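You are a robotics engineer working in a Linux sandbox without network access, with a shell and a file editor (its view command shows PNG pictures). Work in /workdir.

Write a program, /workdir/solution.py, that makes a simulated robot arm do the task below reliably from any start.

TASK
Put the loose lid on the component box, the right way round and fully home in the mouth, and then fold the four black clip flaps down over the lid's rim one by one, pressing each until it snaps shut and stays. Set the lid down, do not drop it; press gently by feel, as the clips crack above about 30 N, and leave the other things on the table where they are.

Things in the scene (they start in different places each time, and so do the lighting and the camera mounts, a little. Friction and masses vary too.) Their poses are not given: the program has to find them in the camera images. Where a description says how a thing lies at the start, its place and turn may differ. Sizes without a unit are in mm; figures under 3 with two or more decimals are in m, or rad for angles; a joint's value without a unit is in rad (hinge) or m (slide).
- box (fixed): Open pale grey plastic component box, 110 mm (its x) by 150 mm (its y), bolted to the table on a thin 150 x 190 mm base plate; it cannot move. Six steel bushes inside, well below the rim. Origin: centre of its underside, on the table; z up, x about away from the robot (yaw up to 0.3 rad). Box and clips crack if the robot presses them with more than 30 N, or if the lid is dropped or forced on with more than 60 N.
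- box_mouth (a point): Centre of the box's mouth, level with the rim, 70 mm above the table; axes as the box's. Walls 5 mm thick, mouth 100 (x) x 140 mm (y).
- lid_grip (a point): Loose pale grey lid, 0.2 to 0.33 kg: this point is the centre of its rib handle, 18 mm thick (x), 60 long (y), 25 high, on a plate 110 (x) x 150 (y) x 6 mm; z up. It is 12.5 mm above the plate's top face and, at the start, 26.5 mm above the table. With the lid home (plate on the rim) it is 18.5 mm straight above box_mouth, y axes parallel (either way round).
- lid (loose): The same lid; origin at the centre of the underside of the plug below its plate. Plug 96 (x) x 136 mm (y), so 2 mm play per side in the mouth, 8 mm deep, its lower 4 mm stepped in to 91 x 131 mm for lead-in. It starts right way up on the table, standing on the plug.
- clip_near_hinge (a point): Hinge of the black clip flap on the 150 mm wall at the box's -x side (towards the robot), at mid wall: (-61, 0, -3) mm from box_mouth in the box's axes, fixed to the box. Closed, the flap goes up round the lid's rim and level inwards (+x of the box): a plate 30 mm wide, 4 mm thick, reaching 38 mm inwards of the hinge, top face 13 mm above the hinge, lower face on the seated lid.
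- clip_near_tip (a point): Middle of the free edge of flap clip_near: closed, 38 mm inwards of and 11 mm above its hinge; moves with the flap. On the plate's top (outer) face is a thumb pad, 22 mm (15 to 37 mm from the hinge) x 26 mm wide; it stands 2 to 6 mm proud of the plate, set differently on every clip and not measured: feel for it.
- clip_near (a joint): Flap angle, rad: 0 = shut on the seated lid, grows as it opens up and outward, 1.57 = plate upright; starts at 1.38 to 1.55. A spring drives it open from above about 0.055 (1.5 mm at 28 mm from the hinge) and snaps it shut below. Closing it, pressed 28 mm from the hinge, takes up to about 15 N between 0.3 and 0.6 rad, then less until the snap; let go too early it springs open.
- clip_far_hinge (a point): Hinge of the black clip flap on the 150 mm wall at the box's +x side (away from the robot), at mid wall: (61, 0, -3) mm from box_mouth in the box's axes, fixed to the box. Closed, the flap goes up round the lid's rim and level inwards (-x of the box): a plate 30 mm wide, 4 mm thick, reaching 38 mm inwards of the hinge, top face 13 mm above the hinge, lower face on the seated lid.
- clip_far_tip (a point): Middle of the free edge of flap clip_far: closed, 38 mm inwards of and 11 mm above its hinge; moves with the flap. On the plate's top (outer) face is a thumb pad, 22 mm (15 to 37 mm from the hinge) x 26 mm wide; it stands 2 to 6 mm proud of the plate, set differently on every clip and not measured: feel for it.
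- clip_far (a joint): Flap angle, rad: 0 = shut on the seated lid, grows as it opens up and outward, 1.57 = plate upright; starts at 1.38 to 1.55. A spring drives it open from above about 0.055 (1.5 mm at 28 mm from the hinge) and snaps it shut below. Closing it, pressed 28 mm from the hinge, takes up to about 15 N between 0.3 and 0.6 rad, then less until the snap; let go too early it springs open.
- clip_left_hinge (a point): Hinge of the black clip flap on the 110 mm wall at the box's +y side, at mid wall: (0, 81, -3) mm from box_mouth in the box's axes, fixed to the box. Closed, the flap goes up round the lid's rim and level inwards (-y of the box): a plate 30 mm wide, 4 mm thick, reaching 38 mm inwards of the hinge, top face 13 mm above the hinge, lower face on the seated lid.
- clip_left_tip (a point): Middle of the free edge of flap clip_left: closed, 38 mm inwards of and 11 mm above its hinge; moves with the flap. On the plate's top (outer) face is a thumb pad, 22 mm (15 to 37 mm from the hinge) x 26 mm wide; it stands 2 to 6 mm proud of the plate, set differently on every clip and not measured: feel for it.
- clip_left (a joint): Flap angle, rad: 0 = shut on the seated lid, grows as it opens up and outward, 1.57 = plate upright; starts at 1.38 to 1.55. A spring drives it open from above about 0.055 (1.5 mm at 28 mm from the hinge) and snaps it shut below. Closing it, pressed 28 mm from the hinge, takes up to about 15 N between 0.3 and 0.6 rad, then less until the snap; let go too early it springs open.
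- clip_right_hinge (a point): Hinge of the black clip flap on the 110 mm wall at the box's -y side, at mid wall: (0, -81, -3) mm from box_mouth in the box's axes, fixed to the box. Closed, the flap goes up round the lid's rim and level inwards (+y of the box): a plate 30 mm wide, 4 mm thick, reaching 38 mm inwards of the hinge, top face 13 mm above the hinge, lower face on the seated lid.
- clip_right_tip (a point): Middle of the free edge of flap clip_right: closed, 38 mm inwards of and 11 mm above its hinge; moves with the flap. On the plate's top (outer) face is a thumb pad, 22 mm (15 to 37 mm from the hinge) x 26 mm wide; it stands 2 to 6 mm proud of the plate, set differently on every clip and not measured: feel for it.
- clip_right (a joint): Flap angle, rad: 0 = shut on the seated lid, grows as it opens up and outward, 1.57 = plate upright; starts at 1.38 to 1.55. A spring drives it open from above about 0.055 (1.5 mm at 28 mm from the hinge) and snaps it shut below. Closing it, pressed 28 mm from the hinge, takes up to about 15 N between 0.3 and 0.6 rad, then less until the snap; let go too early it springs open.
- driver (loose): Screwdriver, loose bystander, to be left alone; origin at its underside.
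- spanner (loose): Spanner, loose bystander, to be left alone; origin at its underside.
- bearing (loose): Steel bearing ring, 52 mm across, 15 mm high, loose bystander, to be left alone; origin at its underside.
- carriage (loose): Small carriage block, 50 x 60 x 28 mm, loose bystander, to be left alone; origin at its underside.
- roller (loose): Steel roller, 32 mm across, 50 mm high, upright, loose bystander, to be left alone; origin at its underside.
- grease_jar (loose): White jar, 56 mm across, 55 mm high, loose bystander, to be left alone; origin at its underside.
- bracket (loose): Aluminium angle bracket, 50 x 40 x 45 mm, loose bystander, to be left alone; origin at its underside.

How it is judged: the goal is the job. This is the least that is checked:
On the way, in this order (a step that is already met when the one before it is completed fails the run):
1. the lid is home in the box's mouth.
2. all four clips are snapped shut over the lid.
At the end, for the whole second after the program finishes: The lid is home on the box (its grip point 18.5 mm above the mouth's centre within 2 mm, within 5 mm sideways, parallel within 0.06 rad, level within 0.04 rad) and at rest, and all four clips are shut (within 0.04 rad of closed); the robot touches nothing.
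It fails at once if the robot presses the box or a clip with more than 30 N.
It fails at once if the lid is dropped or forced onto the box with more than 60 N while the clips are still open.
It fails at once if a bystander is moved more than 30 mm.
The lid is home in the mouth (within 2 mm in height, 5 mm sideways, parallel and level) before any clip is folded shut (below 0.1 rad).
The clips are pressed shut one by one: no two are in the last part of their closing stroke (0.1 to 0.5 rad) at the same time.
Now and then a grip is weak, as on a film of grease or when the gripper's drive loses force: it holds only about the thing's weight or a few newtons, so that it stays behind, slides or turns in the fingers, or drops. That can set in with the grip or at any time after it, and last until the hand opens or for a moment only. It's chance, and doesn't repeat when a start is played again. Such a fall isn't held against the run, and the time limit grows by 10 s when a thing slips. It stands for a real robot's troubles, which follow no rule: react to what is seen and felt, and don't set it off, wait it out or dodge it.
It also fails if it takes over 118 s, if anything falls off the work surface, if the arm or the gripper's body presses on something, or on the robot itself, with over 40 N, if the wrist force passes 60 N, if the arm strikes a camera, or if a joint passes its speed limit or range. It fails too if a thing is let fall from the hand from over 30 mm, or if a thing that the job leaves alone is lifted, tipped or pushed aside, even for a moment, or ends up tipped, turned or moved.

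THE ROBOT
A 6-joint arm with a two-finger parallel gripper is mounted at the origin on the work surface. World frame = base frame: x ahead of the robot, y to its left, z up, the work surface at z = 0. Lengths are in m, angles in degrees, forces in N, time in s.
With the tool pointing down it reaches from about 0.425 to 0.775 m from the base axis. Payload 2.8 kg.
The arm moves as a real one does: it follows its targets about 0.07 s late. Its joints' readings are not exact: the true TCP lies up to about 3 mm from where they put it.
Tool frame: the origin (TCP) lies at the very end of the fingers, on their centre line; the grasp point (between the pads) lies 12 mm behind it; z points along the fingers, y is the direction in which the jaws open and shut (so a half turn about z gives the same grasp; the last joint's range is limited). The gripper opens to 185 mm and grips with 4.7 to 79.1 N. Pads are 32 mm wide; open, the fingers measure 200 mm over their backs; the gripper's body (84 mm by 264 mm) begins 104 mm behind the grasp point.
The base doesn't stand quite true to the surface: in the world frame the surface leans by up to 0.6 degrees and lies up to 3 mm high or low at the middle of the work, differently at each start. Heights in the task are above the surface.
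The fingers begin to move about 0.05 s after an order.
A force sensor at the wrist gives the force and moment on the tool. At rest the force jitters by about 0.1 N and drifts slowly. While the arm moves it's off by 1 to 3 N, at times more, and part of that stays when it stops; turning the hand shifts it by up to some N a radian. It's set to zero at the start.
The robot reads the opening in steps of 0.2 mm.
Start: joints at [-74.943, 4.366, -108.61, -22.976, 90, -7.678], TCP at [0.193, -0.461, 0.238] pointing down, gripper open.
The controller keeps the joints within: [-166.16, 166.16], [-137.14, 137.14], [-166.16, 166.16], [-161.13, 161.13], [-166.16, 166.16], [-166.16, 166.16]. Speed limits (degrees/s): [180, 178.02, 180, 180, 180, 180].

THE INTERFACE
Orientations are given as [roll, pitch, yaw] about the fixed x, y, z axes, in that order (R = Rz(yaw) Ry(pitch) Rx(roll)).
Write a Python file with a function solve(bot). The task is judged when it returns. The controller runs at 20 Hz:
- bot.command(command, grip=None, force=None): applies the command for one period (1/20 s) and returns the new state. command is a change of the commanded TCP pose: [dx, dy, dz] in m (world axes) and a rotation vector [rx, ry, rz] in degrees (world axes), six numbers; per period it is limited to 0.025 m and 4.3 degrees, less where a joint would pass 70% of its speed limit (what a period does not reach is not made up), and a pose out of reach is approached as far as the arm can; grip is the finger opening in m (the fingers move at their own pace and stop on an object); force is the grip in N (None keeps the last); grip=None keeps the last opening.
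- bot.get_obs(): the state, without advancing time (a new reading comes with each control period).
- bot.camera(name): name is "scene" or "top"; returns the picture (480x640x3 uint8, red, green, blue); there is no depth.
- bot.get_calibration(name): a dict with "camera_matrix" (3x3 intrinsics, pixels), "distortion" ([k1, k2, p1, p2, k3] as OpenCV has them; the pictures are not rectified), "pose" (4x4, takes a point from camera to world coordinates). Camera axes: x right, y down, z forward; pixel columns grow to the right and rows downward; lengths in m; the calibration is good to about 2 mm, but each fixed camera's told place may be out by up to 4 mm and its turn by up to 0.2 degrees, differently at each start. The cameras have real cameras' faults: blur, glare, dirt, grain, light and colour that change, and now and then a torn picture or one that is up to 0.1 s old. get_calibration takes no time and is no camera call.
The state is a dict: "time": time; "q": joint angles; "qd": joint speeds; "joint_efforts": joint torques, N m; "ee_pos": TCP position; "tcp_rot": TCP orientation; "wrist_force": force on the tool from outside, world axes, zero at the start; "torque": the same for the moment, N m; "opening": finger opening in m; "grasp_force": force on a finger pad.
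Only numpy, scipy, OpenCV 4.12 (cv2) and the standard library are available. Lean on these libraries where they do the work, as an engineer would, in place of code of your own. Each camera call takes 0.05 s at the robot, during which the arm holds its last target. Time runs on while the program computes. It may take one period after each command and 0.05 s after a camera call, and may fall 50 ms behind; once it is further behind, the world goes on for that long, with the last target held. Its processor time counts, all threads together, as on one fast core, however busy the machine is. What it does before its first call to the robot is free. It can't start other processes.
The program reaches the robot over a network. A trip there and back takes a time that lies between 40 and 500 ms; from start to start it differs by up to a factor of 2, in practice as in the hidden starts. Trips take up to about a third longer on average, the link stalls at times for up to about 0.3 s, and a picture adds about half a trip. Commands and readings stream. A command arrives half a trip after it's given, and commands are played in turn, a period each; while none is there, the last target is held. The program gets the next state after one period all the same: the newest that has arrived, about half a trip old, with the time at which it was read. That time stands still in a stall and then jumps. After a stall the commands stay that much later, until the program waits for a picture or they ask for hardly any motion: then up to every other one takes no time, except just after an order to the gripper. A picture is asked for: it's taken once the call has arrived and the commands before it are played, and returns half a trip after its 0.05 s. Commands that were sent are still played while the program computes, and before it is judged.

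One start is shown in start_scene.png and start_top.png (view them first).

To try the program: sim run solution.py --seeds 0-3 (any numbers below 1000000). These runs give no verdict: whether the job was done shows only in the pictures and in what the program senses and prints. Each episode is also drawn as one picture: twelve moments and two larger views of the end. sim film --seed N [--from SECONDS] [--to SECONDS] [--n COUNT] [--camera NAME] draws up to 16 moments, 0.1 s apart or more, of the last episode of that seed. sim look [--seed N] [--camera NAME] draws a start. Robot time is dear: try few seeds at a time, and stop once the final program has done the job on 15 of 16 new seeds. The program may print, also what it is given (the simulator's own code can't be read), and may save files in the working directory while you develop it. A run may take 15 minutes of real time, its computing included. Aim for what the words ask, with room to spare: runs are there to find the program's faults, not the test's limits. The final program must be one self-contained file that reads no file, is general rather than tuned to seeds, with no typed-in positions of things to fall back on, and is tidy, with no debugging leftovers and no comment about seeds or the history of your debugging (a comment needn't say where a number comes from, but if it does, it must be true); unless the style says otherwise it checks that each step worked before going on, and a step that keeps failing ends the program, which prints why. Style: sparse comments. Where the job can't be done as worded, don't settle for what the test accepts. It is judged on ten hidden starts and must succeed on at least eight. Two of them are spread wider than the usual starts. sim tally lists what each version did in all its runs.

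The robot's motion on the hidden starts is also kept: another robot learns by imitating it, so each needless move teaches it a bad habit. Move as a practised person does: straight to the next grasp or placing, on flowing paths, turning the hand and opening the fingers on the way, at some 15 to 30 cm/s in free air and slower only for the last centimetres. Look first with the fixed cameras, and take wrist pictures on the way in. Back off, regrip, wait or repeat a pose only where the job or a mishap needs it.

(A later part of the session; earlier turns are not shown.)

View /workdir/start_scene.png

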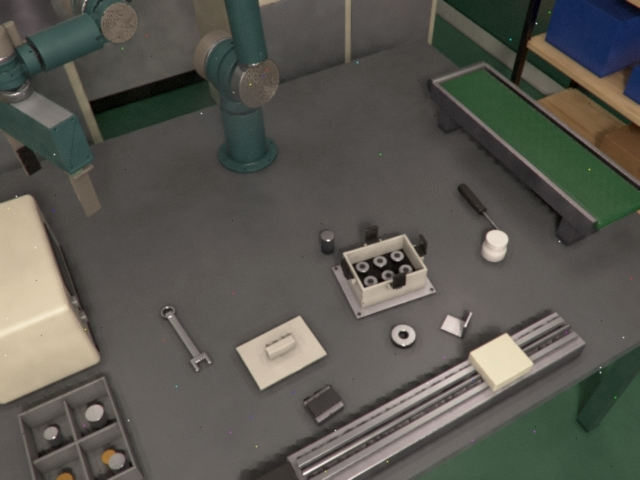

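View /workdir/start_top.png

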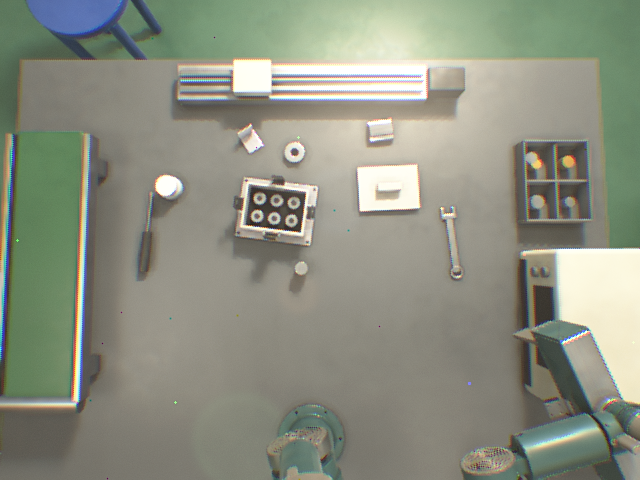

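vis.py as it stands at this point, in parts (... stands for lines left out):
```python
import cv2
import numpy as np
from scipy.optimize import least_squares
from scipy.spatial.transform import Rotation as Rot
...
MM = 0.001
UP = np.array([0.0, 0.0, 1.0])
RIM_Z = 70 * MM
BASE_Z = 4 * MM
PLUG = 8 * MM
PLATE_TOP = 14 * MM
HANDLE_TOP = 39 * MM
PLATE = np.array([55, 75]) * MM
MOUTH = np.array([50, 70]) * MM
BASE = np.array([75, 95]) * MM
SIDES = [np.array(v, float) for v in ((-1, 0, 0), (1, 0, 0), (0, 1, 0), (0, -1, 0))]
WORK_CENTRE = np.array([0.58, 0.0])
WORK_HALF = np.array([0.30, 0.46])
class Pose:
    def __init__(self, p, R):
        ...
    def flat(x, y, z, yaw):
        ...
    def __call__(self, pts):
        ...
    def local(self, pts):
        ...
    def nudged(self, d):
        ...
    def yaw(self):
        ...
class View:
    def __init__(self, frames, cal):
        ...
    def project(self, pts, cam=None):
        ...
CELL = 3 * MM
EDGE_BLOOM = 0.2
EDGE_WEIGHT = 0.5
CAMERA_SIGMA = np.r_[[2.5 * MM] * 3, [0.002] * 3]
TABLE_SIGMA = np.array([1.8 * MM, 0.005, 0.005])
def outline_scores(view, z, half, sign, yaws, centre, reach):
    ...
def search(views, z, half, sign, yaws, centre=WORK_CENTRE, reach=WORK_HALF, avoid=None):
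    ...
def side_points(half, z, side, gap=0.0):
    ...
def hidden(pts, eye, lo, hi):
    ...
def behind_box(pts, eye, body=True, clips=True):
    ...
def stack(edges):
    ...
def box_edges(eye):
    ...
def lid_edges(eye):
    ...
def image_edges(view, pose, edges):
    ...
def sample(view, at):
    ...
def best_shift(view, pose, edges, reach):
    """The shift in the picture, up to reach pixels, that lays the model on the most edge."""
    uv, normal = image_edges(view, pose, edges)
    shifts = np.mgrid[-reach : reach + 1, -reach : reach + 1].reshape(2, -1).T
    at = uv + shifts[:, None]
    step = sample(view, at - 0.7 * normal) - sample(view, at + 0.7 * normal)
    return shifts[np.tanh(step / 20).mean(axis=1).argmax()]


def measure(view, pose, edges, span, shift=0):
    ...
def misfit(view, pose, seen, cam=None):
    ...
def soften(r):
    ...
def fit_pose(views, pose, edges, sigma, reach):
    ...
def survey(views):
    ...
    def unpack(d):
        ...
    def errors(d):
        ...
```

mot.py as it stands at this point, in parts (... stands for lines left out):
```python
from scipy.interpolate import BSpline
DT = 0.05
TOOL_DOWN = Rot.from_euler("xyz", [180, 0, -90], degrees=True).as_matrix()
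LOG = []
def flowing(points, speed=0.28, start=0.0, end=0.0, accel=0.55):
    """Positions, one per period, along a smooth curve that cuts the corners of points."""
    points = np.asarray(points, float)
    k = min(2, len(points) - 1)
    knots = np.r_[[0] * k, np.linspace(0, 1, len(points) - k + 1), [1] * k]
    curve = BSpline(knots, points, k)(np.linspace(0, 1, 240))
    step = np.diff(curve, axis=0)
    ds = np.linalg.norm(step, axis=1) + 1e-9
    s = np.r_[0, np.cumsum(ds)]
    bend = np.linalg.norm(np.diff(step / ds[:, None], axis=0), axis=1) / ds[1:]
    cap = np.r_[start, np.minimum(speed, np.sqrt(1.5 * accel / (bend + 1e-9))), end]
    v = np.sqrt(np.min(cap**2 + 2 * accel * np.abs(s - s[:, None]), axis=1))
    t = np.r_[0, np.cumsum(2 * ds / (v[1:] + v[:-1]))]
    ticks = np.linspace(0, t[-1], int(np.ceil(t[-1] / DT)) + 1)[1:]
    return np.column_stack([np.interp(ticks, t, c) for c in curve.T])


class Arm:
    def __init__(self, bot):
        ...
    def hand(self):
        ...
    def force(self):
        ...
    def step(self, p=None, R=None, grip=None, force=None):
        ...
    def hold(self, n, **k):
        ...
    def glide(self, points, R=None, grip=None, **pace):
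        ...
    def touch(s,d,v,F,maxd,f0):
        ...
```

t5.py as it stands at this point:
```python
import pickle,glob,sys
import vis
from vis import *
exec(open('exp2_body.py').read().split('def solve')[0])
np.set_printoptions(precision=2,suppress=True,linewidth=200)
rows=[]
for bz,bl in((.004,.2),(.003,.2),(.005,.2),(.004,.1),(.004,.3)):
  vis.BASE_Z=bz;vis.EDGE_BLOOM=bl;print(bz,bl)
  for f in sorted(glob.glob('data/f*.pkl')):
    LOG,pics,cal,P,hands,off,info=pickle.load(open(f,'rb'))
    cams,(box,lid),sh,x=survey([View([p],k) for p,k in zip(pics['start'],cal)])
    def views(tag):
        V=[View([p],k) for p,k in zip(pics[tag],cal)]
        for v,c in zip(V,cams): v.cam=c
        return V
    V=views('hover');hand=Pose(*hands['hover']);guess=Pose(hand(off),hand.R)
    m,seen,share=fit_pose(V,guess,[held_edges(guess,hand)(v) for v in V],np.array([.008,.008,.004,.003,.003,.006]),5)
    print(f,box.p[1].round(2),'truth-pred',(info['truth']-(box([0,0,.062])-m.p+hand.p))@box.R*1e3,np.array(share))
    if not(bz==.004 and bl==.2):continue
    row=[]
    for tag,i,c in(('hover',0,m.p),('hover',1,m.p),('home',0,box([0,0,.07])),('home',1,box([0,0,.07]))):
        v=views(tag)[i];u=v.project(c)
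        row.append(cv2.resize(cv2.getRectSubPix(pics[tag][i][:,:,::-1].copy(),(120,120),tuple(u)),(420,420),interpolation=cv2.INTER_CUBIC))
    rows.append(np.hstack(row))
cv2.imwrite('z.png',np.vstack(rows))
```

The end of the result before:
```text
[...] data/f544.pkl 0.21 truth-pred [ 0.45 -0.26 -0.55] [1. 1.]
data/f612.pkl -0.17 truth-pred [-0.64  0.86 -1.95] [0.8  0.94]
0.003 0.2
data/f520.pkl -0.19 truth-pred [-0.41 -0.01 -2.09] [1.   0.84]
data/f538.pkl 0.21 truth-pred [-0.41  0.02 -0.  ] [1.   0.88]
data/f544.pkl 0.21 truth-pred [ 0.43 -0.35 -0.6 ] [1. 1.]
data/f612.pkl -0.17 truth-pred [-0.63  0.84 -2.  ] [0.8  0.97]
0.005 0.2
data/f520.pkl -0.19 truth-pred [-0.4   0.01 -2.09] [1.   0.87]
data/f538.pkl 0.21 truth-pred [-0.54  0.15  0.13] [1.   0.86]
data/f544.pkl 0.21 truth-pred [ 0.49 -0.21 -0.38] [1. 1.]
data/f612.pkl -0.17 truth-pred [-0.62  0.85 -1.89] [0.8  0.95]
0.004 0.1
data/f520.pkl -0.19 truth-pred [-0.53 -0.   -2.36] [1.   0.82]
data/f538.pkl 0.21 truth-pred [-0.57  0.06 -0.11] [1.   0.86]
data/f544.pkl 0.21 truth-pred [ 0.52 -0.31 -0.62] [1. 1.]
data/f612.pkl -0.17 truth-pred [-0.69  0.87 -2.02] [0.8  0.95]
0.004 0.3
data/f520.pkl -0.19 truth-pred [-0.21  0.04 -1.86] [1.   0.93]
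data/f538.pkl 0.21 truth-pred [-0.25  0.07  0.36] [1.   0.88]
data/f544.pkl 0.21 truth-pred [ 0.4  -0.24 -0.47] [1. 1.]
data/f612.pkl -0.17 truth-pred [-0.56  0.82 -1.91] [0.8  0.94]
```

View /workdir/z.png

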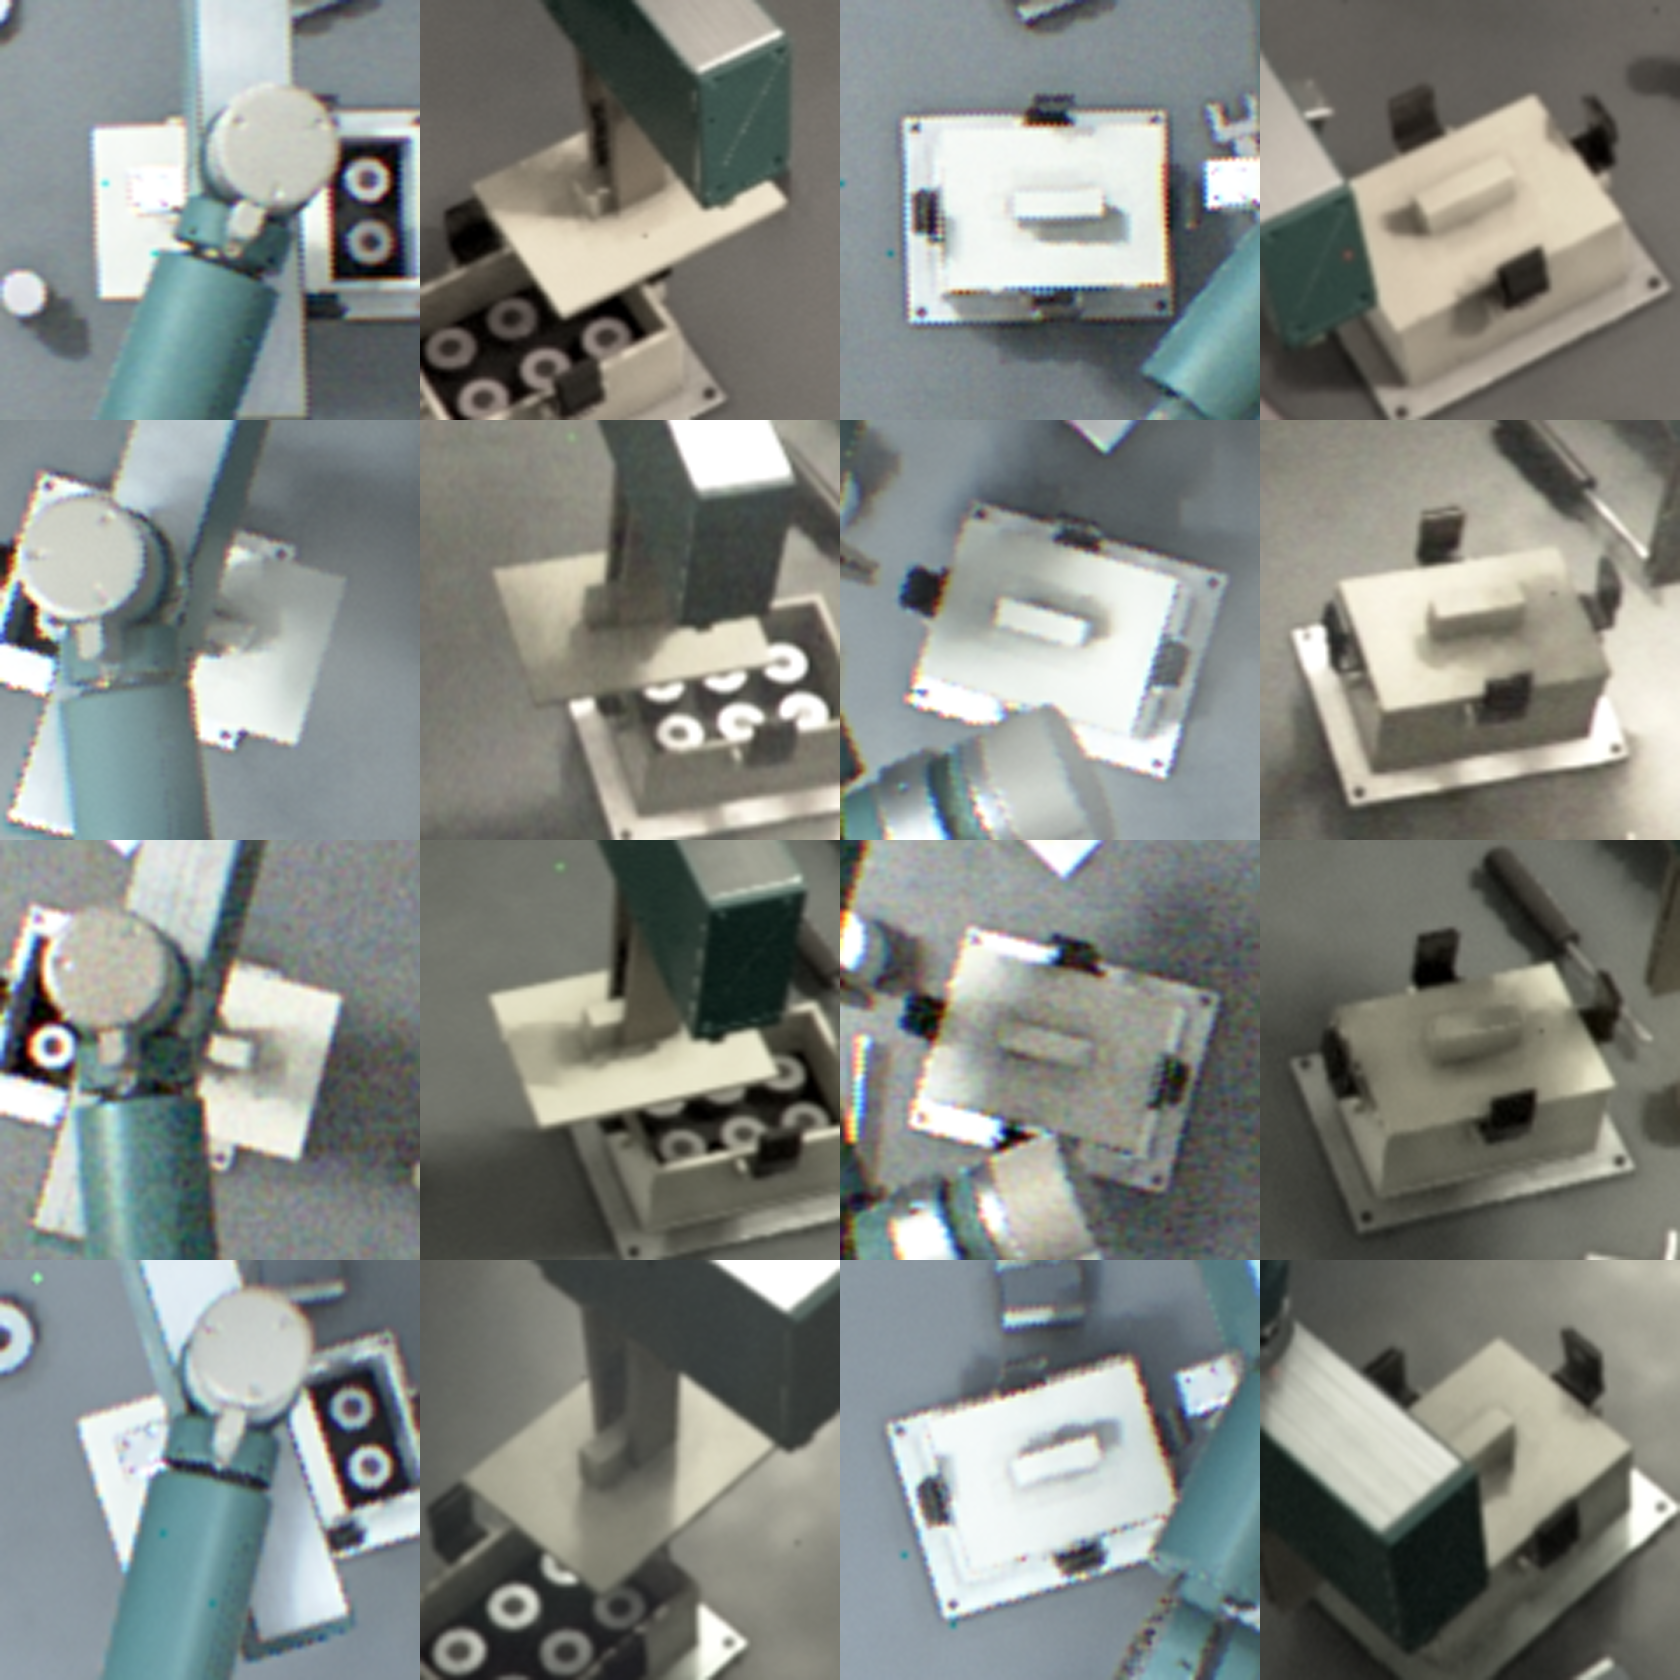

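```bash
cd /workdir; cat > solution.py <<'E'
"""Put the lid on the component box and snap its four clips shut."""
from collections import deque

import cv2
import numpy as np
from scipy.interpolate import BSpline
from scipy.optimize import differential_evolution, least_squares
from scipy.spatial.transform import Rotation as Rot

cv2.setNumThreads(1)

MM = 0.001
DT = 0.05
UP = np.array([0.0, 0.0, 1.0])

# Box and lid, each in its own frame. Rectangles are given as half sizes.
BASE, BASE_Z = np.array([75, 95]) * MM, 4 * MM
MOUTH, RIM_Z = np.array([50, 70]) * MM, 70 * MM
PLATE, PLATE_Z = np.array([55, 75]) * MM, 14 * MM
HOME_Z = RIM_Z - 8 * MM
HINGE, HINGE_Z = np.array([61, 81]) * MM, RIM_Z - 3 * MM
PAD_LOW, PAD_HIGH = 15 * MM, 19 * MM
SIDES = {"far": np.array([1.0, 0, 0]), "right": np.array([0, -1.0, 0]),
         "near": np.array([-1.0, 0, 0]), "left": np.array([0, 1.0, 0])}

# The hand's frame is the tool's, turned so that z is up and the jaws shut along x.
TOOL_IN_HAND = Rot.from_euler("xyz", [180, 0, -90], degrees=True).as_matrix()
FINGERS = np.array([7.5, 16]) * MM
GRIP_Z = PLATE_Z + 8 * MM
GRIP_FORCE = 25
OPEN = 50 * MM
CARRY_Z = 125 * MM
# N/m at the TCP along (radial, tangential, up), and the sag that joint friction leaves.
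STIFFNESS = np.array([[15, 0, -10], [0, 8, 0], [-10, 0, 13]]) / MM
SLACK = 0.5 * MM

WORK_CENTRE, WORK_HALF = np.array([0.58, 0.0]), np.array([0.27, 0.42])
CELL = 3 * MM
EDGE_BLOOM = 0.25
CAMERA_SIGMA = np.r_[[2.5 * MM] * 3, [0.002] * 3]
TABLE_SIGMA = np.array([1.8 * MM, 0.005, 0.005])


class Failed(Exception):
    pass


class LidLost(Exception):
    pass


class Pose:
    def __init__(self, p, R):
        self.p, self.R = np.asarray(p, float), R

    @staticmethod
    def level(x, y, z, yaw):
        return Pose([x, y, z], turn(UP * yaw))

    def __call__(self, pts):
        return np.asarray(pts) @ self.R.T + self.p

    def local(self, pts):
        return (np.asarray(pts) - self.p) @ self.R

    def moved(self, d):
        """Shifted by d[:3] and turned by d[3:], in its own axes."""
        return Pose(self(d[:3]), self.R @ turn(d[3:]))

    @property
    def yaw(self):
        return np.arctan2(self.R[1, 0], self.R[0, 0])


def turn(rotvec):
    return cv2.Rodrigues(np.asarray(rotvec, float))[0]


def extent(half, side):
    return np.abs(side[:2]) @ half


# ---------------------------------------------------------------- seeing

class View:
    def __init__(self, picture, calibration, cam=None):
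        grey = cv2.cvtColor(picture, cv2.COLOR_RGB2GRAY).astype(np.float32)
        self.grey = cv2.GaussianBlur(grey, (0, 0), 0.5)
        self.K = np.asarray(calibration["camera_matrix"], float)
        self.distortion = np.asarray(calibration["distortion"], float)
        told = np.asarray(calibration["pose"], float)
        self.cam = cam or Pose(told[:3, 3], told[:3, :3])

    def project(self, pts, cam=None):
        q = (cam or self.cam).local(pts)
        xy = q[..., :2] / q[..., 2:]
        r2 = xy[..., :1] ** 2 + xy[..., 1:] ** 2
        k1, k2, _, _, k3 = self.distortion
        return xy * (1 + r2 * (k1 + r2 * (k2 + r2 * k3))) * np.diag(self.K)[:2] + self.K[:2, 2]

    def sample(self, uv):
        return cv2.remap(self.grey, uv.astype(np.float32), None, cv2.INTER_LINEAR,
                         borderMode=cv2.BORDER_REPLICATE)


def outline_scores(view, z, half, polarity, yaws, centre, reach):
    """How well a level rectangle at height z fits, for each yaw and grid place."""
    n = np.round((reach + 0.12) / CELL).astype(int)
    gx, gy = np.meshgrid(np.arange(-n[0], n[0] + 1), np.arange(-n[1], n[1] + 1))
    grid = np.dstack([centre[0] + gx * CELL, centre[1] + gy * CELL, np.full(gx.shape, z)])
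    flat = view.sample(view.project(grid)) * (polarity / 60)
    m = np.round(reach / CELL).astype(int)
    hx, hy = np.round(half / CELL).astype(int)
    scores = []
    for yaw in yaws:
        R = turn(-UP * yaw)[:2, :2]
        k = (np.abs(R) @ m).astype(int) + [hx + 2, hy + 2]
        turned = cv2.warpAffine(flat, np.c_[R, k - R @ n], tuple(2 * k + 1))
        ex = cv2.blur(np.clip(cv2.Sobel(turned, -1, 1, 0), -1, 1), (1, 2 * hy - 1))
        ey = cv2.blur(np.clip(cv2.Sobel(turned, -1, 0, 1), -1, 1), (2 * hx - 1, 1))
        sides = np.array([ex[hy:-hy, :-2 * hx], -ex[hy:-hy, 2 * hx:], ey[:-2 * hy, hx:-hx], -ey[2 * hy:, hx:-hx]])
        score = (sides.mean(axis=0) + sides.min(axis=0)) / 2
        scores.append(cv2.warpAffine(score, np.c_[R.T, m - R.T @ (k - [hx, hy])], tuple(2 * m + 1)))
    return scores


def find_rectangle(views, z, half, polarity, max_yaw, centre=WORK_CENTRE, reach=WORK_HALF, avoid=None):
    """x, y and yaw of the level rectangle that fits best over the views."""
    yaws = np.radians(np.arange(-max_yaw, max_yaw + 1, 4))
    total = sum(np.array([cv2.dilate(s, np.ones((7, 7))) + s / 10
                          for s in outline_scores(v, z, half, polarity, yaws, centre, reach)]) for v in views)
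    xs = centre[0] + CELL * (np.arange(total.shape[2]) - total.shape[2] // 2)
    ys = centre[1] + CELL * (np.arange(total.shape[1]) - total.shape[1] // 2)
    if avoid is not None:
        total[:, np.hypot(xs - avoid[0], ys[:, None] - avoid[1]) < 0.09] = -2
    a, j, i = np.unravel_index(total.argmax(), total.shape)
    return np.array([xs[i], ys[j], yaws[a]])


def outline(half, z, polarity=1, spacing=4 * MM):
    """Rows of edge point and the direction in which it gets darker there."""
    rows = []
    for side in SIDES.values():
        along = np.cross(UP, side)
        length = extent(half, along) - 5 * MM
        for t in np.linspace(-length, length, int(2 * length / spacing)):
            rows.append([side * extent(half, side) + UP * z + t * along, side * polarity])
    return np.array(rows)


RIM_EDGES = np.concatenate([outline(MOUTH, RIM_Z, -1), outline(PLATE, RIM_Z)])
BASE_EDGES = outline(BASE, BASE_Z)
LID_EDGES = outline(PLATE, PLATE_Z)
LID_FACE = np.array([[x, y, 14] for x in (-40, -25, 25, 40) for y in (-60, -40, -20, 20, 40, 60)]) * MM
BOX_BLOCKS = [([*-PLATE - 4 * MM, 0], [*PLATE + 4 * MM, RIM_Z])]
CLIP_BLOCKS = [(mid - size, mid + size) for mid, size in (
    (side * (extent(HINGE, side) + 8 * MM) + UP * (RIM_Z + 15 * MM), np.array([20, 20, 24]) * MM - 8 * MM * abs(side))
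    for side in SIDES.values())]
HAND_BLOCKS = [([-0.14, -0.048, 0.105], [0.14, 0.048, 0.23]), ([-0.022, -0.022, 0], [0.022, 0.022, 0.12])]


def unhidden(edges, pose, view, owner, blocks):
    """The edge points of a thing at pose that the view sees past the owner's blocks."""
    pts = owner.local(pose(edges[:, 0]))
    ray = owner.local(view.cam.p) - pts
    for lo, hi in blocks:
        a, b = (lo - pts) / ray, (hi - pts) / ray
        clear = np.maximum(np.minimum(a, b).max(axis=1), 0) >= np.maximum(a, b).min(axis=1)
        edges, pts, ray = edges[clear], pts[clear], ray[clear]
    return edges


def edges_in_picture(view, pose, edges):
    pts, darker = edges[:, 0], edges[:, 1] * MM
    uv = view.project(pose(pts))
    normal = (view.project(pose(pts + np.cross(UP, darker))) - uv)[:, ::-1] * [1, -1]
    sign = np.sign(np.sum(normal * (view.project(pose(pts + darker)) - uv), axis=1))
    return uv, normal * (sign / np.linalg.norm(normal, axis=1))[:, None]


def best_shift(view, pose, edges, reach):
    """The shift in the picture, up to reach pixels, that lays the model on the most edge."""
    uv, normal = edges_in_picture(view, pose, edges)
    shifts = np.mgrid[-reach:reach + 1, -reach:reach + 1].reshape(2, -1).T
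    at = uv + shifts[:, None]
    step = view.sample(at - 0.7 * normal) - view.sample(at + 0.7 * normal)
    return shifts[np.tanh(step / 20).mean(axis=1).argmax()]


def measure(view, pose, edges, span, shift):
    """Model points, the pixels at which their edges are found, and the normals there."""
    uv, normal = edges_in_picture(view, pose, edges)
    uv = uv + shift
    tangent = normal[:, ::-1] * [1, -1]
    s = np.arange(-span - 0.5, span + 0.51, 0.25)
    profile = sum(view.sample((uv + t * tangent)[:, None] + s[:, None] * normal[:, None]) for t in (-1, 0, 1)) / 3
    step = profile[:, :-4] - profile[:, 4:]
    best = step.argmax(axis=1)
    rows = np.flatnonzero((best > 0) & (best < step.shape[1] - 1) & (step.max(axis=1) > 5))
    a, b, c = (step[rows, best[rows] + k] for k in (-1, 0, 1))
    offset = s[best[rows] + 2] + 0.125 * (a - c) / np.minimum(a - 2 * b + c, -1e-6)
    return edges[rows, 0], uv[rows] + offset[:, None] * normal[rows], normal[rows]


def misfit(view, pose, found, cam=None):
    pts, uv, normal = found
    return np.sum((uv - view.project(pose(pts), cam)) * normal, axis=1) - EDGE_BLOOM


def solve_edges(errors, start, robust=True):
    """Minimise pixel errors (Cauchy loss) under a unit Gaussian prior on the parameters."""
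    def residuals(d):
        r = errors(d)
        return np.r_[0.5 * (np.sign(r) * np.sqrt(np.log1p(4 * r * r)) if robust else r), d]
    return least_squares(residuals, start, method="lm", ftol=1e-3).x


def fit_pose(views, pose, edges, sigma, reach):
    """Lay a model on its edges: the pose, the edges found, and each view's share that fits."""
    shifts = [best_shift(v, pose, e, reach) for v, e in zip(views, edges)]
    d = np.zeros(6)

    def errors(d):
        at = pose.moved(d * sigma)
        return [misfit(v, at, f) for v, f in zip(views, found)]

    for span in (3, 2, 1.25):
        found = [measure(v, pose.moved(d * sigma), e, span, s) for v, e, s in zip(views, edges, shifts)]
        d = solve_edges(lambda d: np.concatenate(errors(d)), d)
        shifts = [0] * len(views)
    shares = [np.sum(np.abs(r) < 0.8) / len(e) for r, e in zip(errors(d), edges)]
    return pose.moved(d * sigma), found, np.array(shares)


def survey(views):
    """Camera poses brought into agreement, box, lid, and how well each view fits each thing."""
    box_at = find_rectangle(views, RIM_Z, MOUTH, -1, 32)
    lid_at = find_rectangle(views, PLATE_Z, PLATE, 1, 88, avoid=box_at)
    box, lid = (Pose.level(x, y, 0, yaw) for x, y, yaw in (box_at, lid_at))
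    sigma = np.array([20 * MM, 20 * MM, 0, 0, 0, 0.1])
    sightings, shares = [], np.zeros((2, len(views)))
    for k, view in enumerate(views):
        box_edges = np.concatenate([unhidden(RIM_EDGES, box, view, box, CLIP_BLOCKS),
                                    unhidden(BASE_EDGES, box, view, box, CLIP_BLOCKS + BOX_BLOCKS)])
        lid_edges = unhidden(LID_EDGES, lid, view, box, CLIP_BLOCKS + BOX_BLOCKS)
        for thing, (pose, edges) in enumerate(((box, box_edges), (lid, lid_edges))):
            _, (found,), (shares[thing, k],) = fit_pose([view], pose, [edges], sigma, 8)
            if shares[thing, k] > 0.5:
                sightings.append((thing, k, found))

    def unpack(d):
        cams = [v.cam.moved(c * CAMERA_SIGMA) for v, c in zip(views, d[9:].reshape(-1, 6))]
        table = Pose([*WORK_CENTRE, 0], np.eye(3)).moved(np.r_[0, 0, d[6:9] * TABLE_SIGMA, 0])
        places = [box_at, lid_at] + d[:6].reshape(2, 3) * [0.05, 0.05, 0.2]
        return cams, [table.moved(np.r_[at[:2] - WORK_CENTRE, 0, 0, 0, at[2]]) for at in places]

    def errors(d):
        cams, things = unpack(d)
        return np.concatenate([[]] + [misfit(views[k], things[t], f, cams[k]) for t, k, f in sightings])

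    cams, things = unpack(solve_edges(errors, solve_edges(errors, np.zeros(9 + 6 * len(views)), robust=False)))
    return cams, *things, shares


def fit_held_lid(views, hand, expected):
    """Pose of the lid in the hand and its fit; it may have slid or swung between the pads."""
    sigma = np.array([8 * MM, 8 * MM, 6 * MM, 0.02, 0.003, 0.006])
    pivot = expected.local(hand.p)
    fits = []
    for swing in np.radians([0, 5, -5, 10, -10, 16, -16, 23, -23]):
        guess = expected.moved(np.r_[pivot - turn([swing, 0, 0]) @ pivot, swing, 0, 0])
        edges = [unhidden(LID_EDGES, guess, v, hand, HAND_BLOCKS) for v in views]
        pose, _, shares = fit_pose(views, guess, edges, sigma, 7)
        fits.append((pose, shares))
        if shares.min() > 0.75:
            break
    return max(fits, key=lambda fit: fit[1].sum())


def lid_likeness(views, p, R, width):
    """Score of many lid poses at once: darker outside the outline, and an even face."""
    pts, out = LID_EDGES[::3, 0], LID_EDGES[::3, 1] * width
    model = np.vstack([pts - out, pts + out, LID_FACE]) - UP * PLATE_Z
    world = model @ R.transpose(0, 2, 1) + p[:, None]
    score = 0
    for view in views:
        inner, outer, face = np.split(view.sample(view.project(world)), [len(pts), 2 * len(pts)], axis=1)
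        score = score + np.tanh((inner - outer) / 25).mean(axis=1) - 1.5 * face.std(axis=1) / (face.mean(axis=1) + 1)
    return score / len(views)


def find_fallen_lid(views, box):
    """Pose and fit of a lid that may lie on the table, on the box, or aslant against it."""
    top = views[0]
    sigma = np.array([8 * MM, 8 * MM, 8 * MM, 0.08, 0.08, 0.05])
    seeds = [(*find_rectangle(views, PLATE_Z, PLATE, 1, 88, avoid=box.p), PLATE_Z)]
    for z, squeeze in ((0.085, (1, 1)), (0.06, (1, 0.88)), (0.06, (0.88, 1))):
        seeds.append((*find_rectangle([top], z, PLATE * squeeze, 1, 88, box.p[:2], np.array([0.15, 0.18])), z))
    seeds.append((*box.p[:2], box.yaw, 0.085))
    fits = []
    for x, y, yaw, z in seeds:
        ray = (top.cam.p - [x, y, z]) / (top.cam.p[2] - z)

        def poses(d):
            p = [x, y, z] + np.outer(d[2] - z, ray) + np.c_[d[0], d[1], 0 * d[0]]
            return p, Rot.from_euler("xyz", np.c_[d[3], d[4], yaw + d[5]]).as_matrix()

        bounds = [(-0.02, 0.02), (-0.02, 0.02), (0.008, 0.125), (-0.8, 0.8), (-0.8, 0.8), (-0.25, 0.25)]
        best = differential_evolution(lambda d: -lid_likeness(views, *poses(d), 4 * MM), bounds, popsize=30,
                                      maxiter=70, x0=[0, 0, z, 0, 0, 0], seed=0, polish=False,
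                                      vectorized=True, updating="deferred").x
        (p,), (R,) = poses(best[:, None])
        guess = Pose(p - R[:, 2] * PLATE_Z, R)
        pose, _, shares = fit_pose(views, guess, [LID_EDGES] * len(views), sigma, 2)
        likeness = lid_likeness(views, pose([UP * PLATE_Z]), pose.R[None], 2.5 * MM)[0]
        fits.append((pose, (likeness + shares.mean()) / 2))
        if fits[-1][1] > 0.8:
            break
    return max(fits, key=lambda fit: fit[1])


def looks_shut(view, box, side):
    """Whether the flap's black lies over the lid where its free end is when shut."""
    along = np.cross(UP, side)

    def brightness(offsets, z):
        pts = [[side * (extent(HINGE, side) - u * MM) + along * t * MM + UP * z for t in offsets] for u in (27, 30, 33)]
        return np.median(view.sample(view.project(box(pts))))

    return brightness((-7, 0, 7), HINGE_Z + PAD_LOW) < 0.68 * brightness((-36, -30, 30, 36), HOME_Z + PLATE_Z)


# ---------------------------------------------------------------- moving

def flowing(points, speed=0.28, start=0.0, end=0.0, accel=0.55, min_time=0.0):
    """Positions, one per period, along a smooth curve that cuts the corners of points."""
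    k = min(2, len(points) - 1)
    knots = np.r_[[0] * k, np.linspace(0, 1, len(points) - k + 1), [1] * k]
    curve = BSpline(knots, np.asarray(points, float), k)(np.linspace(0, 1, 200))
    step = np.diff(curve, axis=0)
    ds = np.linalg.norm(step, axis=1) + 1e-9
    s = np.r_[0, np.cumsum(ds)]
    bend = np.linalg.norm(np.diff(step / ds[:, None], axis=0), axis=1) / ds[1:]
    cap = np.r_[start, np.minimum(speed, np.sqrt(1.5 * accel / (bend + 1e-9))), end]
    v = np.sqrt(np.min(cap ** 2 + 2 * accel * np.abs(s - s[:, None]), axis=1))
    t = np.r_[0, np.cumsum(2 * ds / (v[1:] + v[:-1]))]
    ticks = np.linspace(0, t[-1], int(np.ceil(max(t[-1], min_time) / DT)) + 1)[1:]
    return np.column_stack([np.interp(ticks, t, c) for c in curve.T])


def at_height(p, z):
    return np.r_[p[:2], z]


def radial(p):
    return at_height(p, 0) / np.linalg.norm(p[:2])


def give(p, direction):
    """How far the command may go on along direction, against a hard stop at p, per newton."""
    r = radial(p)
    return 1 / np.linalg.norm(STIFFNESS @ np.array([r, np.cross(UP, r), UP]) @ direction)


class Arm:
    def __init__(self, bot):
        self.bot = bot
        self.forces = deque(maxlen=16)
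        self.obs = bot.get_obs()
        self.fresh = True
        self.goal = self.hand
        self.velocity = np.zeros(3)

    @property
    def hand(self):
        R = Rot.from_euler("xyz", self.obs["tcp_rot"], degrees=True).as_matrix()
        return Pose(self.obs["ee_pos"], R @ TOOL_IN_HAND.T)

    @property
    def force(self):
        return np.asarray(self.obs["wrist_force"])

    def usual_force(self, periods=16):
        return np.median(list(self.forces)[-periods:], axis=0)

    def step(self, p=None, R=None, grip=None):
        goal = Pose(self.goal.p if p is None else p, self.goal.R if R is None else R)
        move = goal.p - self.goal.p
        spin = Rot.from_matrix(goal.R @ self.goal.R.T).as_rotvec(degrees=True)
        before = self.obs["time"]
        self.obs = self.bot.command(np.r_[move, spin], grip=grip, force=None if grip is None else GRIP_FORCE)
        self.goal, self.velocity, self.fresh = goal, move / DT, self.obs["time"] > before
        self.forces.append(self.force)

    def wait(self, periods, until=lambda: False):
        for _ in range(periods):
            if until():
                return True
            self.step()
        return until()

    def brake(self):
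        n = int(np.linalg.norm(self.velocity) / (1.2 * DT))
        for v in np.linspace(self.velocity, 0, n + 2)[1:]:
            self.step(self.goal.p + v * DT)

    def glide(self, points, R=None, grip=None, grip_from=0.0, stop=lambda: False, **pace):
        """Flow through points, turning to R and setting grip on the way. False if stop cut it short."""
        R0 = self.goal.R
        spin = np.zeros(3) if R is None else Rot.from_matrix(R @ R0.T).as_rotvec()
        path = flowing([self.goal.p, *points], min_time=1.6 * np.linalg.norm(spin), **pace)
        for i, p in enumerate(path, 1):
            if stop():
                self.brake()
                return False
            u = min(1.0, i / (0.8 * len(path)))
            due = i > grip_from * len(path)
            self.step(p, turn(spin * u * u * (3 - 2 * u)) @ R0, grip if due else None)
            grip = None if due else grip
        return True

    def creep(self, direction, axis, lead, drift=0):
        """One slow step. Readings are late, so the command keeps within lead of them along axis."""
        room = lead - (self.goal.p - self.hand.p) @ axis
        size = np.clip(room / 2, 1.0 * MM * DT, 5 * MM * DT) if self.fresh else 0
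        self.step(self.goal.p + direction * size + drift)

    def facing(self, pose):
        """The pose, or the same half turned, whichever the last joint reaches sooner."""
        def cost(option):
            wrist = (np.arctan2(pose.p[1], pose.p[0]) - option.yaw + 1.5 * np.pi) % (2 * np.pi) - np.pi
            return abs(np.degrees(wrist) - self.obs["q"][5]) + 1000 * (abs(wrist) > np.radians(152))
        return min((pose, pose.moved(np.r_[0, 0, 0, UP * np.pi])), key=cost)


# ---------------------------------------------------------------- the job

class Job:
    def __init__(self, bot):
        self.bot = bot
        self.calibration = {name: bot.get_calibration(name) for name in ("top", "scene")}
        self.cams = {}
        self.arm = Arm(bot)
        self.box = None
        self.pad_heights = []

    def look(self, names=("top", "scene")):
        views = [View(self.bot.camera(n), self.calibration[n], self.cams.get(n)) for n in names]
        self.arm.obs = self.bot.get_obs()
        return views

    def run(self):
        lid = self.find_things()
        for _ in range(5):
            try:
                self.place_lid(self.pick_lid(lid))
                break
            except LidLost as why:
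                print(f"{why}; looking for the lid")
                lid = self.find_lid_again()
        else:
            raise Failed("the lid could not be brought home in five tries")
        self.shut_clips()

    def find_things(self):
        for needed in (np.min, np.min, np.max):
            cams, self.box, lid, shares = survey(self.look())
            if needed(shares, axis=1).min() > 0.55:
                self.cams = dict(zip(self.calibration, cams))
                return lid
        raise Failed("the box and the lid were not both found in the pictures")

    def find_lid_again(self):
        arm = self.arm
        p = arm.goal.p
        for side in np.array([1, -1]) * np.copysign(0.36, p[1]):
            aside = at_height(turn(UP * side) @ radial(p) * np.clip(np.linalg.norm(p[:2]), 0.5, 0.66), 0.24)
            arm.glide([at_height(arm.goal.p, 0.24), aside], arm.facing(Pose(aside, self.box.R)).R, OPEN, 0.2)
            arm.wait(3)
            for _ in range(2):
                lid, fit = find_fallen_lid(self.look(), self.box)
                if fit > 0.45:
                    return lid
        raise Failed("the fallen lid was not found in a pose in which it can be gripped")

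    def holding(self):
        return 14 * MM < self.arm.obs["opening"] < 24 * MM

    def grip_handle(self):
        arm = self.arm
        for _ in range(3):
            arm.step(grip=0.0)
            if arm.wait(24, lambda: self.holding() and arm.obs["grasp_force"] > 0.7 * GRIP_FORCE):
                return
            if not self.holding():
                break
            self.let_go()
        arm.step(grip=OPEN)
        raise LidLost("no firm grip on the handle")

    def let_go(self):
        arm = self.arm
        arm.step(grip=36 * MM)
        if not arm.wait(30, lambda: arm.obs["opening"] > 22 * MM):
            raise Failed("the fingers did not open")

    def pick_lid(self, lid):
        """Grip the handle; returns where the lid's origin then is in the hand."""
        arm = self.arm
        lid = arm.facing(lid)
        above = lid(UP * 0.2)
        via = (arm.goal.p + above) / 2
        via[:2] *= max(1, 0.52 / np.linalg.norm(via[:2]))
        arm.glide([via, above, lid(UP * 0.1), lid(UP * (GRIP_Z + 15 * MM))], lid.R, OPEN, end=0.07)
        rest = arm.usual_force()
        arm.glide([lid(UP * GRIP_Z)], start=0.07, accel=0.17, stop=lambda: np.linalg.norm(arm.force - rest) > 12)
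        self.grip_handle()
        return -UP * GRIP_Z

    def carry(self, points, R=None, **pace):
        if not self.arm.glide(points, R, stop=lambda: not self.holding(), **pace):
            raise LidLost("the lid slipped out of the fingers")

    def place_lid(self, in_hand):
        arm = self.arm
        box = arm.facing(self.box)
        # Short of the box, the lid's end shows against the table in both cameras.
        apart = arm.goal.p[1] - box.p[1]
        short = np.copysign(70 * MM, apart if abs(apart) > 0.12 else -box.p[1]) * self.box.R[:, 1]
        hover = box(UP * CARRY_Z - in_hand) + short
        for _ in range(3):
            p = arm.goal.p
            crest = max(hover[2] + 10 * MM, p[2] + 40 * MM)
            self.carry([at_height(p, (p[2] + crest) / 2), at_height(p, crest), hover], box.R)
            home, R = self.aim(box, in_hand)
            if self.seat(home, R):
                # The jaws centre the lid, so the hand now marks the box's middle along its x.
                self.felt_box = box.moved(np.r_[box.local(arm.hand(in_hand))[0], np.zeros(5)])
                self.let_go()
                return
        raise Failed("the lid does not go into the mouth")

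    def aim(self, box, in_hand):
        """The hand's place and turn that put the lid home, from the lid as seen in the hand."""
        arm = self.arm
        arm.wait(3)
        for needed in (np.min, np.min, np.max):
            views = self.look()
            if not self.holding():
                raise LidLost("the lid slipped out of the fingers")
            hand = arm.hand
            lid, shares = fit_held_lid(views, hand, Pose(hand(in_hand), hand.R))
            if needed(shares) > 0.5:
                return box(UP * HOME_Z + lid.local(hand.p)), box.R @ lid.R.T @ arm.goal.R
        raise Failed("the lid in the hand could not be made out")

    def seat(self, home, R):
        """Lower the lid into the mouth; True once it is home."""
        arm = self.arm
        self.carry([home + UP * (CARRY_Z - HOME_Z), home + UP * 40 * MM, home + UP * 14 * MM], R, speed=0.18, end=0.035)
        rest = arm.usual_force()
        arm.glide([home + UP * 6.5 * MM], start=0.035, end=5 * MM, accel=0.08,
                  stop=lambda: np.linalg.norm(arm.force - rest) > 6)
        height = self.lower(home, rest, home[2] - 5 * MM) - home[2]
        if -4 * MM < height < 1.2 * MM:
            return True
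        if height > 6.5 * MM:
            return False
        if height < 0:
            self.let_go()
            self.grip_handle()
        return self.work_in(rest)

    def lower(self, over, rest, floor):
        """Creep down above over until the lid rests; returns the height of the first touch."""
        arm = self.arm
        touch = arm.hand.p[2]
        while arm.hand.p[2] > floor:
            if not self.holding():
                raise LidLost("the lid slipped out of the fingers")
            push = arm.force - rest
            if np.linalg.norm(push) < 2 or arm.hand.p[2] < touch - 2.5 * MM:
                touch = arm.hand.p[2]
            if push[2] > 5 or np.linalg.norm(push) > 15:
                break
            settled = arm.fresh and np.linalg.norm(push) < 2 and arm.hand.p[2] - arm.goal.p[2] < 4 * MM
            arm.creep(-UP, -UP, 2 * MM, settled * 0.06 * at_height(over - arm.hand.p, 0))
        arm.step(at_height(arm.goal.p, arm.hand.p[2] - SLACK))
        return touch

    def feel_wall(self, direction, rest):
        """Where the lid meets a wall of the mouth along direction; None if it meets none."""
        arm = self.arm
        start = arm.hand.p
        while (rest - arm.force) @ direction < 3.5:
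            if (arm.goal.p - start) @ direction > 12 * MM or not self.holding():
                return None
            arm.creep(direction, direction, 2 * MM)
        return arm.hand.p @ direction

    def work_in(self, rest):
        """Centre the plug between the walls by feel; its play tells how deep it is in."""
        arm = self.arm
        for _ in range(2):
            arm.glide([arm.hand.p + UP * 1.3 * MM], speed=0.02)
            arm.wait(8)
            centre, play = arm.goal.p, []
            for axis in self.box.R.T[:2]:
                walls = []
                for direction in (axis, -axis):
                    walls.append(self.feel_wall(direction, rest))
                    arm.glide([centre], speed=0.03)
                    arm.wait(6)
                if None in walls:
                    return False
                play.append(sum(walls))
                centre = centre + axis * ((walls[0] - walls[1]) / 2 - centre @ axis)
                arm.glide([centre], speed=0.03)
            before = arm.hand.p[2]
            self.lower(centre, rest, before - 9 * MM)
            if max(play) < 6 * MM or before - arm.hand.p[2] > 3.6 * MM:
                return True
        return False

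    def shut_clips(self):
        arm = self.arm
        todo = list(SIDES)
        for _ in range(3):
            for name in todo:
                if not any(self.press_clip(SIDES[name]) for _ in range(3)):
                    raise Failed(f"the {name} clip was not felt to shut")
            arm.glide([arm.goal.p + UP * 0.1], speed=0.2)
            todo = list(SIDES)
            for _ in range(2):
                if todo:
                    view, = self.look(["scene"])
                    todo = [name for name in todo if not looks_shut(view, self.box, SIDES[name])]
            if not todo:
                return
        raise Failed(f"these clips do not stay shut: {', '.join(todo)}")

    def press_clip(self, side):
        """Fold one flap with the shut fingers' edge; True if it was felt to snap and bottom out."""
        arm, box = self.arm, self.felt_box
        side = box.R.T @ self.box.R @ side

        def edge_at(inward, z):
            return box(side * (extent(HINGE + FINGERS, side) - inward) + UP * (HINGE_Z + z))

        def on_pad(angle):
            # Sliding towards the flap's tip, friction helps to close it; the other way it jams.
            u, v = (33 - 5.5 * angle) * MM, (PAD_LOW + PAD_HIGH) / 2
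            return edge_at(u * np.cos(angle) - v * np.sin(angle), u * np.sin(angle) + v * np.cos(angle))

        hinge_z = edge_at(0, 0)[2]
        highest = min([PAD_HIGH + 5.5 * MM] + [h + PAD_HIGH - PAD_LOW + 1.5 * MM for h in self.pad_heights])
        arc = [p for p in map(on_pad, np.linspace(1.5, 0, 76)) if p[2] > hinge_z + min(highest, 25 * MM)]
        clear = hinge_z + 68 * MM
        outside = edge_at(-42 * MM, 27 * MM)
        arm.glide([at_height(arm.goal.p, clear), at_height(outside, clear), outside, edge_at(-27 * MM, 27 * MM)],
                  box.R, 0.0, 0.25, speed=0.22, end=0.055)
        rest = arm.usual_force()
        if not arm.glide(arc[:0:-6][::-1], speed=0.055, start=0.055, end=5 * MM, accel=0.12,
                         stop=lambda: np.linalg.norm(arm.force - rest) > 20):
            arm.glide([edge_at(-27 * MM, 32 * MM)], speed=0.1)
            return False
        if not self.bottom_out(-box.R @ side, rest, hinge_z + PAD_LOW - 6 * MM):
            return False
        self.pad_heights.append(arm.hand.p[2] - hinge_z)
        return True

    def bottom_out(self, inward, rest, floor):
        """Creep down until the flap's spring gives way and the shut flap is lightly touched."""
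        arm = self.arm
        # The arm is softest when pressed down and towards its base.
        soft = -0.55 * radial(arm.goal.p)
        spring = np.inf
        while arm.hand.p[2] > floor:
            push = np.linalg.norm(arm.force - rest)
            if arm.hand.p[2] - arm.goal.p[2] < 3.5 * MM:
                spring = min(spring, np.linalg.norm(arm.usual_force(3) - rest))
            if push > min(spring + 4, 20):
                return spring < 4
            follow = 0.55 if spring > 1.2 else max(soft @ inward, 0)
            direction = soft + inward * (follow - soft @ inward) - UP
            lead = min(SLACK + 16 * give(arm.goal.p, direction), 2.2 * MM) + 0.15 * MM * min(spring, 12)
            arm.creep(direction, -UP, lead)
        return False


def solve(bot):
    try:
        Job(bot).run()
        print("The lid is home and all four clips are shut.")
    except Failed as why:
        print(f"Stopped: {why}.")
E
cat > harness.py <<'E'

# ---- test harness
import pickle, sys, os
FAULT = __FAULT__
_solve = solve
class Spy:
    def __init__(s,bot): s.b=bot; s.log=[]; s.pics=[]; s.job=None; s.done=False; s.ev=[]
    def __getattr__(s,n): return getattr(s.b,n)
    def tag(s):
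        f=sys._getframe(2);n=[]
        while f: n.append(f.f_code.co_name); f=f.f_back
        return [x for x in n if hasattr(Job,x) and x!='look'][0]
    def command(s,c,grip=None,force=None):
        t=s.tag(); j=s.job
        if FAULT and FAULT[0]=='drop' and not s.done and t=='carry' and j.arm.goal.p[2]>.12:
            if not hasattr(s,'d'): s.d=FAULT[1][int(j.box.p[0]*1e5)%len(FAULT[1])]
            if np.linalg.norm((j.arm.hand.p-j.box.p)[:2])<s.d: grip=.04; s.done=True; print('inject drop',s.d)
        o=s.b.command(c,grip=grip,force=force); s.log.append((t,j.arm.goal.p+c[:3],o)); return o
    def camera(s,n):
        im=s.b.camera(n); s.pics.append((s.tag(),n,im,s.b.get_obs())); return im
def wrap(owner,name,fmt):
    f=globals()[name] if owner is None else getattr(owner,name)
    def g(*a,**k):
        r=f(*a,**k); t=fmt(a,r)
        if t: print(' ',name,t)
        return r
    globals().__setitem__(name,g) if owner is None else setattr(owner,name,g)
def solve(bot):
    np.set_printoptions(precision=2,suppress=True)
    s=Spy(bot); j=s.job=Job(s)
    wrap(None,'survey',lambda a,r:f"box {r[1].p*1e3} {np.degrees(r[1].yaw):.0f} lid {r[2].p*1e3} {np.degrees(r[2].yaw):.0f} {r[3].ravel()}")
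    wrap(None,'fit_held_lid',lambda a,r:f"{a[2].local(r[0].p)*1e3} {Rot.from_matrix(a[2].R.T@r[0].R).as_rotvec(degrees=True)} {r[1]}")
    wrap(None,'find_fallen_lid',lambda a,r:f"{a[1].local(r[0].p)*1e3} {Rot.from_matrix(a[1].R.T@r[0].R).as_euler('xyz',degrees=True)} {r[1]:.2f} t={j.arm.obs['time']:.1f}")
    wrap(Job,'lower',lambda a,r:f"touch {(r-a[1][2])*1e3:.2f} end {(j.arm.hand.p-a[1])*1e3} t={j.arm.obs['time']:.1f}")
    wrap(Job,'feel_wall',lambda a,r:f"{r and r*1e3}")
    wrap(Job,'work_in',lambda a,r:f"{r} t={j.arm.obs['time']:.1f}")
    wrap(Job,'press_clip',lambda a,r:'' if r else 'FALSE')
    wrap(None,'looks_shut',lambda a,r:'' if r else f'open {a[2]}')
    if FAULT and FAULT[0]=='aim':
        aim=Job.aim
        def bad(self,*a):
            h,R=aim(self,*a)
            if s.done: return h,R
            s.done=True; e=np.array(FAULT[1][int(j.box.p[0]*1e5)%len(FAULT[1])]); print('inject aim',e); return h+j.box.R@e*MM,R
        Job.aim=bad
    try:
        j.run(); print('DONE')
    except Failed as e: print('STOPPED',e)
    finally:
        pk=[];last=None
        for i,(t,p,o) in enumerate(s.log):
            if t=='bottom_out' or t=='lower':
                if last!=t: pk.append([t[0],0,0])
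                pk[-1][1]=round(float(max([pk[-1][1]]+[np.linalg.norm(x[2]['wrist_force']) for x in s.log[i:i+12]])));pk[-1][2]+=1
            last=t
        print('  pads',np.array(j.pad_heights)*1e3,pk,'file',int(j.box.p[0]*1e5))
        pickle.dump((s.log,s.pics,j.calibration,{k:(c.p,c.R) for k,c in j.cams.items()},(j.box.p,j.box.R)),open('data/r%d.pkl'%int(j.box.p[0]*1e5),'wb'))
E
cat > tr.sh <<'E'
#!/bin/bash
cd /workdir; (cat solution.py; sed "s/__FAULT__/${2:-None}/" harness.py) > test.py; sim run test.py --seeds $1
E
chmod +x tr.sh
cat > t6.py <<'E'
import pickle,glob,time
from solution import *
import vis
np.set_printoptions(precision=2,suppress=True,linewidth=200)
for f in sorted(glob.glob('data/f*.pkl')):
    LOG,pics,cal,P,hands,off,info=pickle.load(open(f,'rb'))
    t=time.process_time()
    cams,box,lid,sh=survey([View(p,k) for p,k in zip(pics['start'],cal)]); t=time.process_time()-t
    views=lambda tag:[View(p,k,c) for p,k,c in zip(pics[tag],cal,cams)]
    hand=Pose(*hands['hover']);m,s=fit_held_lid(views('hover'),hand,Pose(hand(off),hand.R))
    print(f,t,sh.ravel(),(info['truth']-(box([0,0,.062])-m.p+hand.p))@box.R*1e3,s,Rot.from_matrix(hand.R.T@m.R).as_rotvec(degrees=True), 'mouth felt-survey',box.local(info['mouth'])*1e3)
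    for tag in('start','home'):
        t=time.process_time();l,q=find_fallen_lid(views(tag),box);ref=lid if tag=='start' else box
        print('   ',tag,ref.local(l.p)*1e3,Rot.from_matrix(ref.R.T@l.R).as_rotvec(degrees=True),q,time.process_time()-t)
    for tag in('home','end'):
        if tag in pics: print('   ',tag,[looks_shut(views(tag)[1],box,s) for s in SIDES.values()])
E
python3 t6.py
```

```text
data/f520.pkl 0.6587601919999999 [0.91 1.   1.   1.  ] [-0.32  0.02 -2.1 ] [1.   0.89] [-0.06  0.04  0.23] mouth felt-survey [ 2.05 -1.72 70.11]
    start [-0.11  0.07 -0.16] [0.08 0.27 0.01] 0.9791856408119202 0.6427745229999999
    home [ 2.05 -2.28 61.81] [-0.18 -0.76  0.13] 0.6939452522892062 1.871876838
    home [np.False_, np.False_, np.False_, np.False_]
    end [np.True_, np.True_, np.True_, np.True_]
data/f538.pkl 0.6122256000000004 [0.79 0.9  1.   1.  ] [-0.26  0.26  0.45] [1.   0.88] [ 0.54 -0.04  0.09] mouth felt-survey [ 3.13 -0.17 69.91]
    start [-0.06 -0.01 -0.22] [ 0.01 -0.07 -0.01] 0.969286173582077 0.6012472750000004
    home [ 1.99  0.83 61.15] [-0.74 -0.29  0.08] 0.6068505493261046 2.0332843069999997
    home [np.False_, np.False_, np.False_, np.False_]
data/f544.pkl 0.6215255039999992 [0.83 0.99 1.   1.  ] [ 0.54 -0.11 -0.28] [1. 1.] [ 0.42 -0.02  0.15] mouth felt-survey [ 1.54  0.52 69.8 ]
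    start [-0.14 -0.02 -0.55] [-0.36 -0.31  0.11] 0.9753232002258301 0.6427310899999998
    home [10.9  -3.6  72.11] [-0.41 -1.16  0.09] 0.47210207733057313 1.9970713030000002
    home [np.False_, np.False_, np.False_, np.False_]
data/f612.pkl 0.5840868610000012 [0.89 0.89 1.   1.  ] [-0.69  1.02 -1.84] [0.8  0.97] [ 0.42 -0.04  0.17] mouth felt-survey [ 1.27 -1.07 71.23]
    start [ 0.03  0.01 -0.11] [-0.17 -0.31  0.01] 0.9488977491855621 0.6603211420000008
    home [ 2.37 -2.45 61.35] [ 0.07 -0.71 -0.1 ] 0.5106676018844216 1.9383559320000003
    home [np.False_, np.False_, np.False_, np.False_]
```

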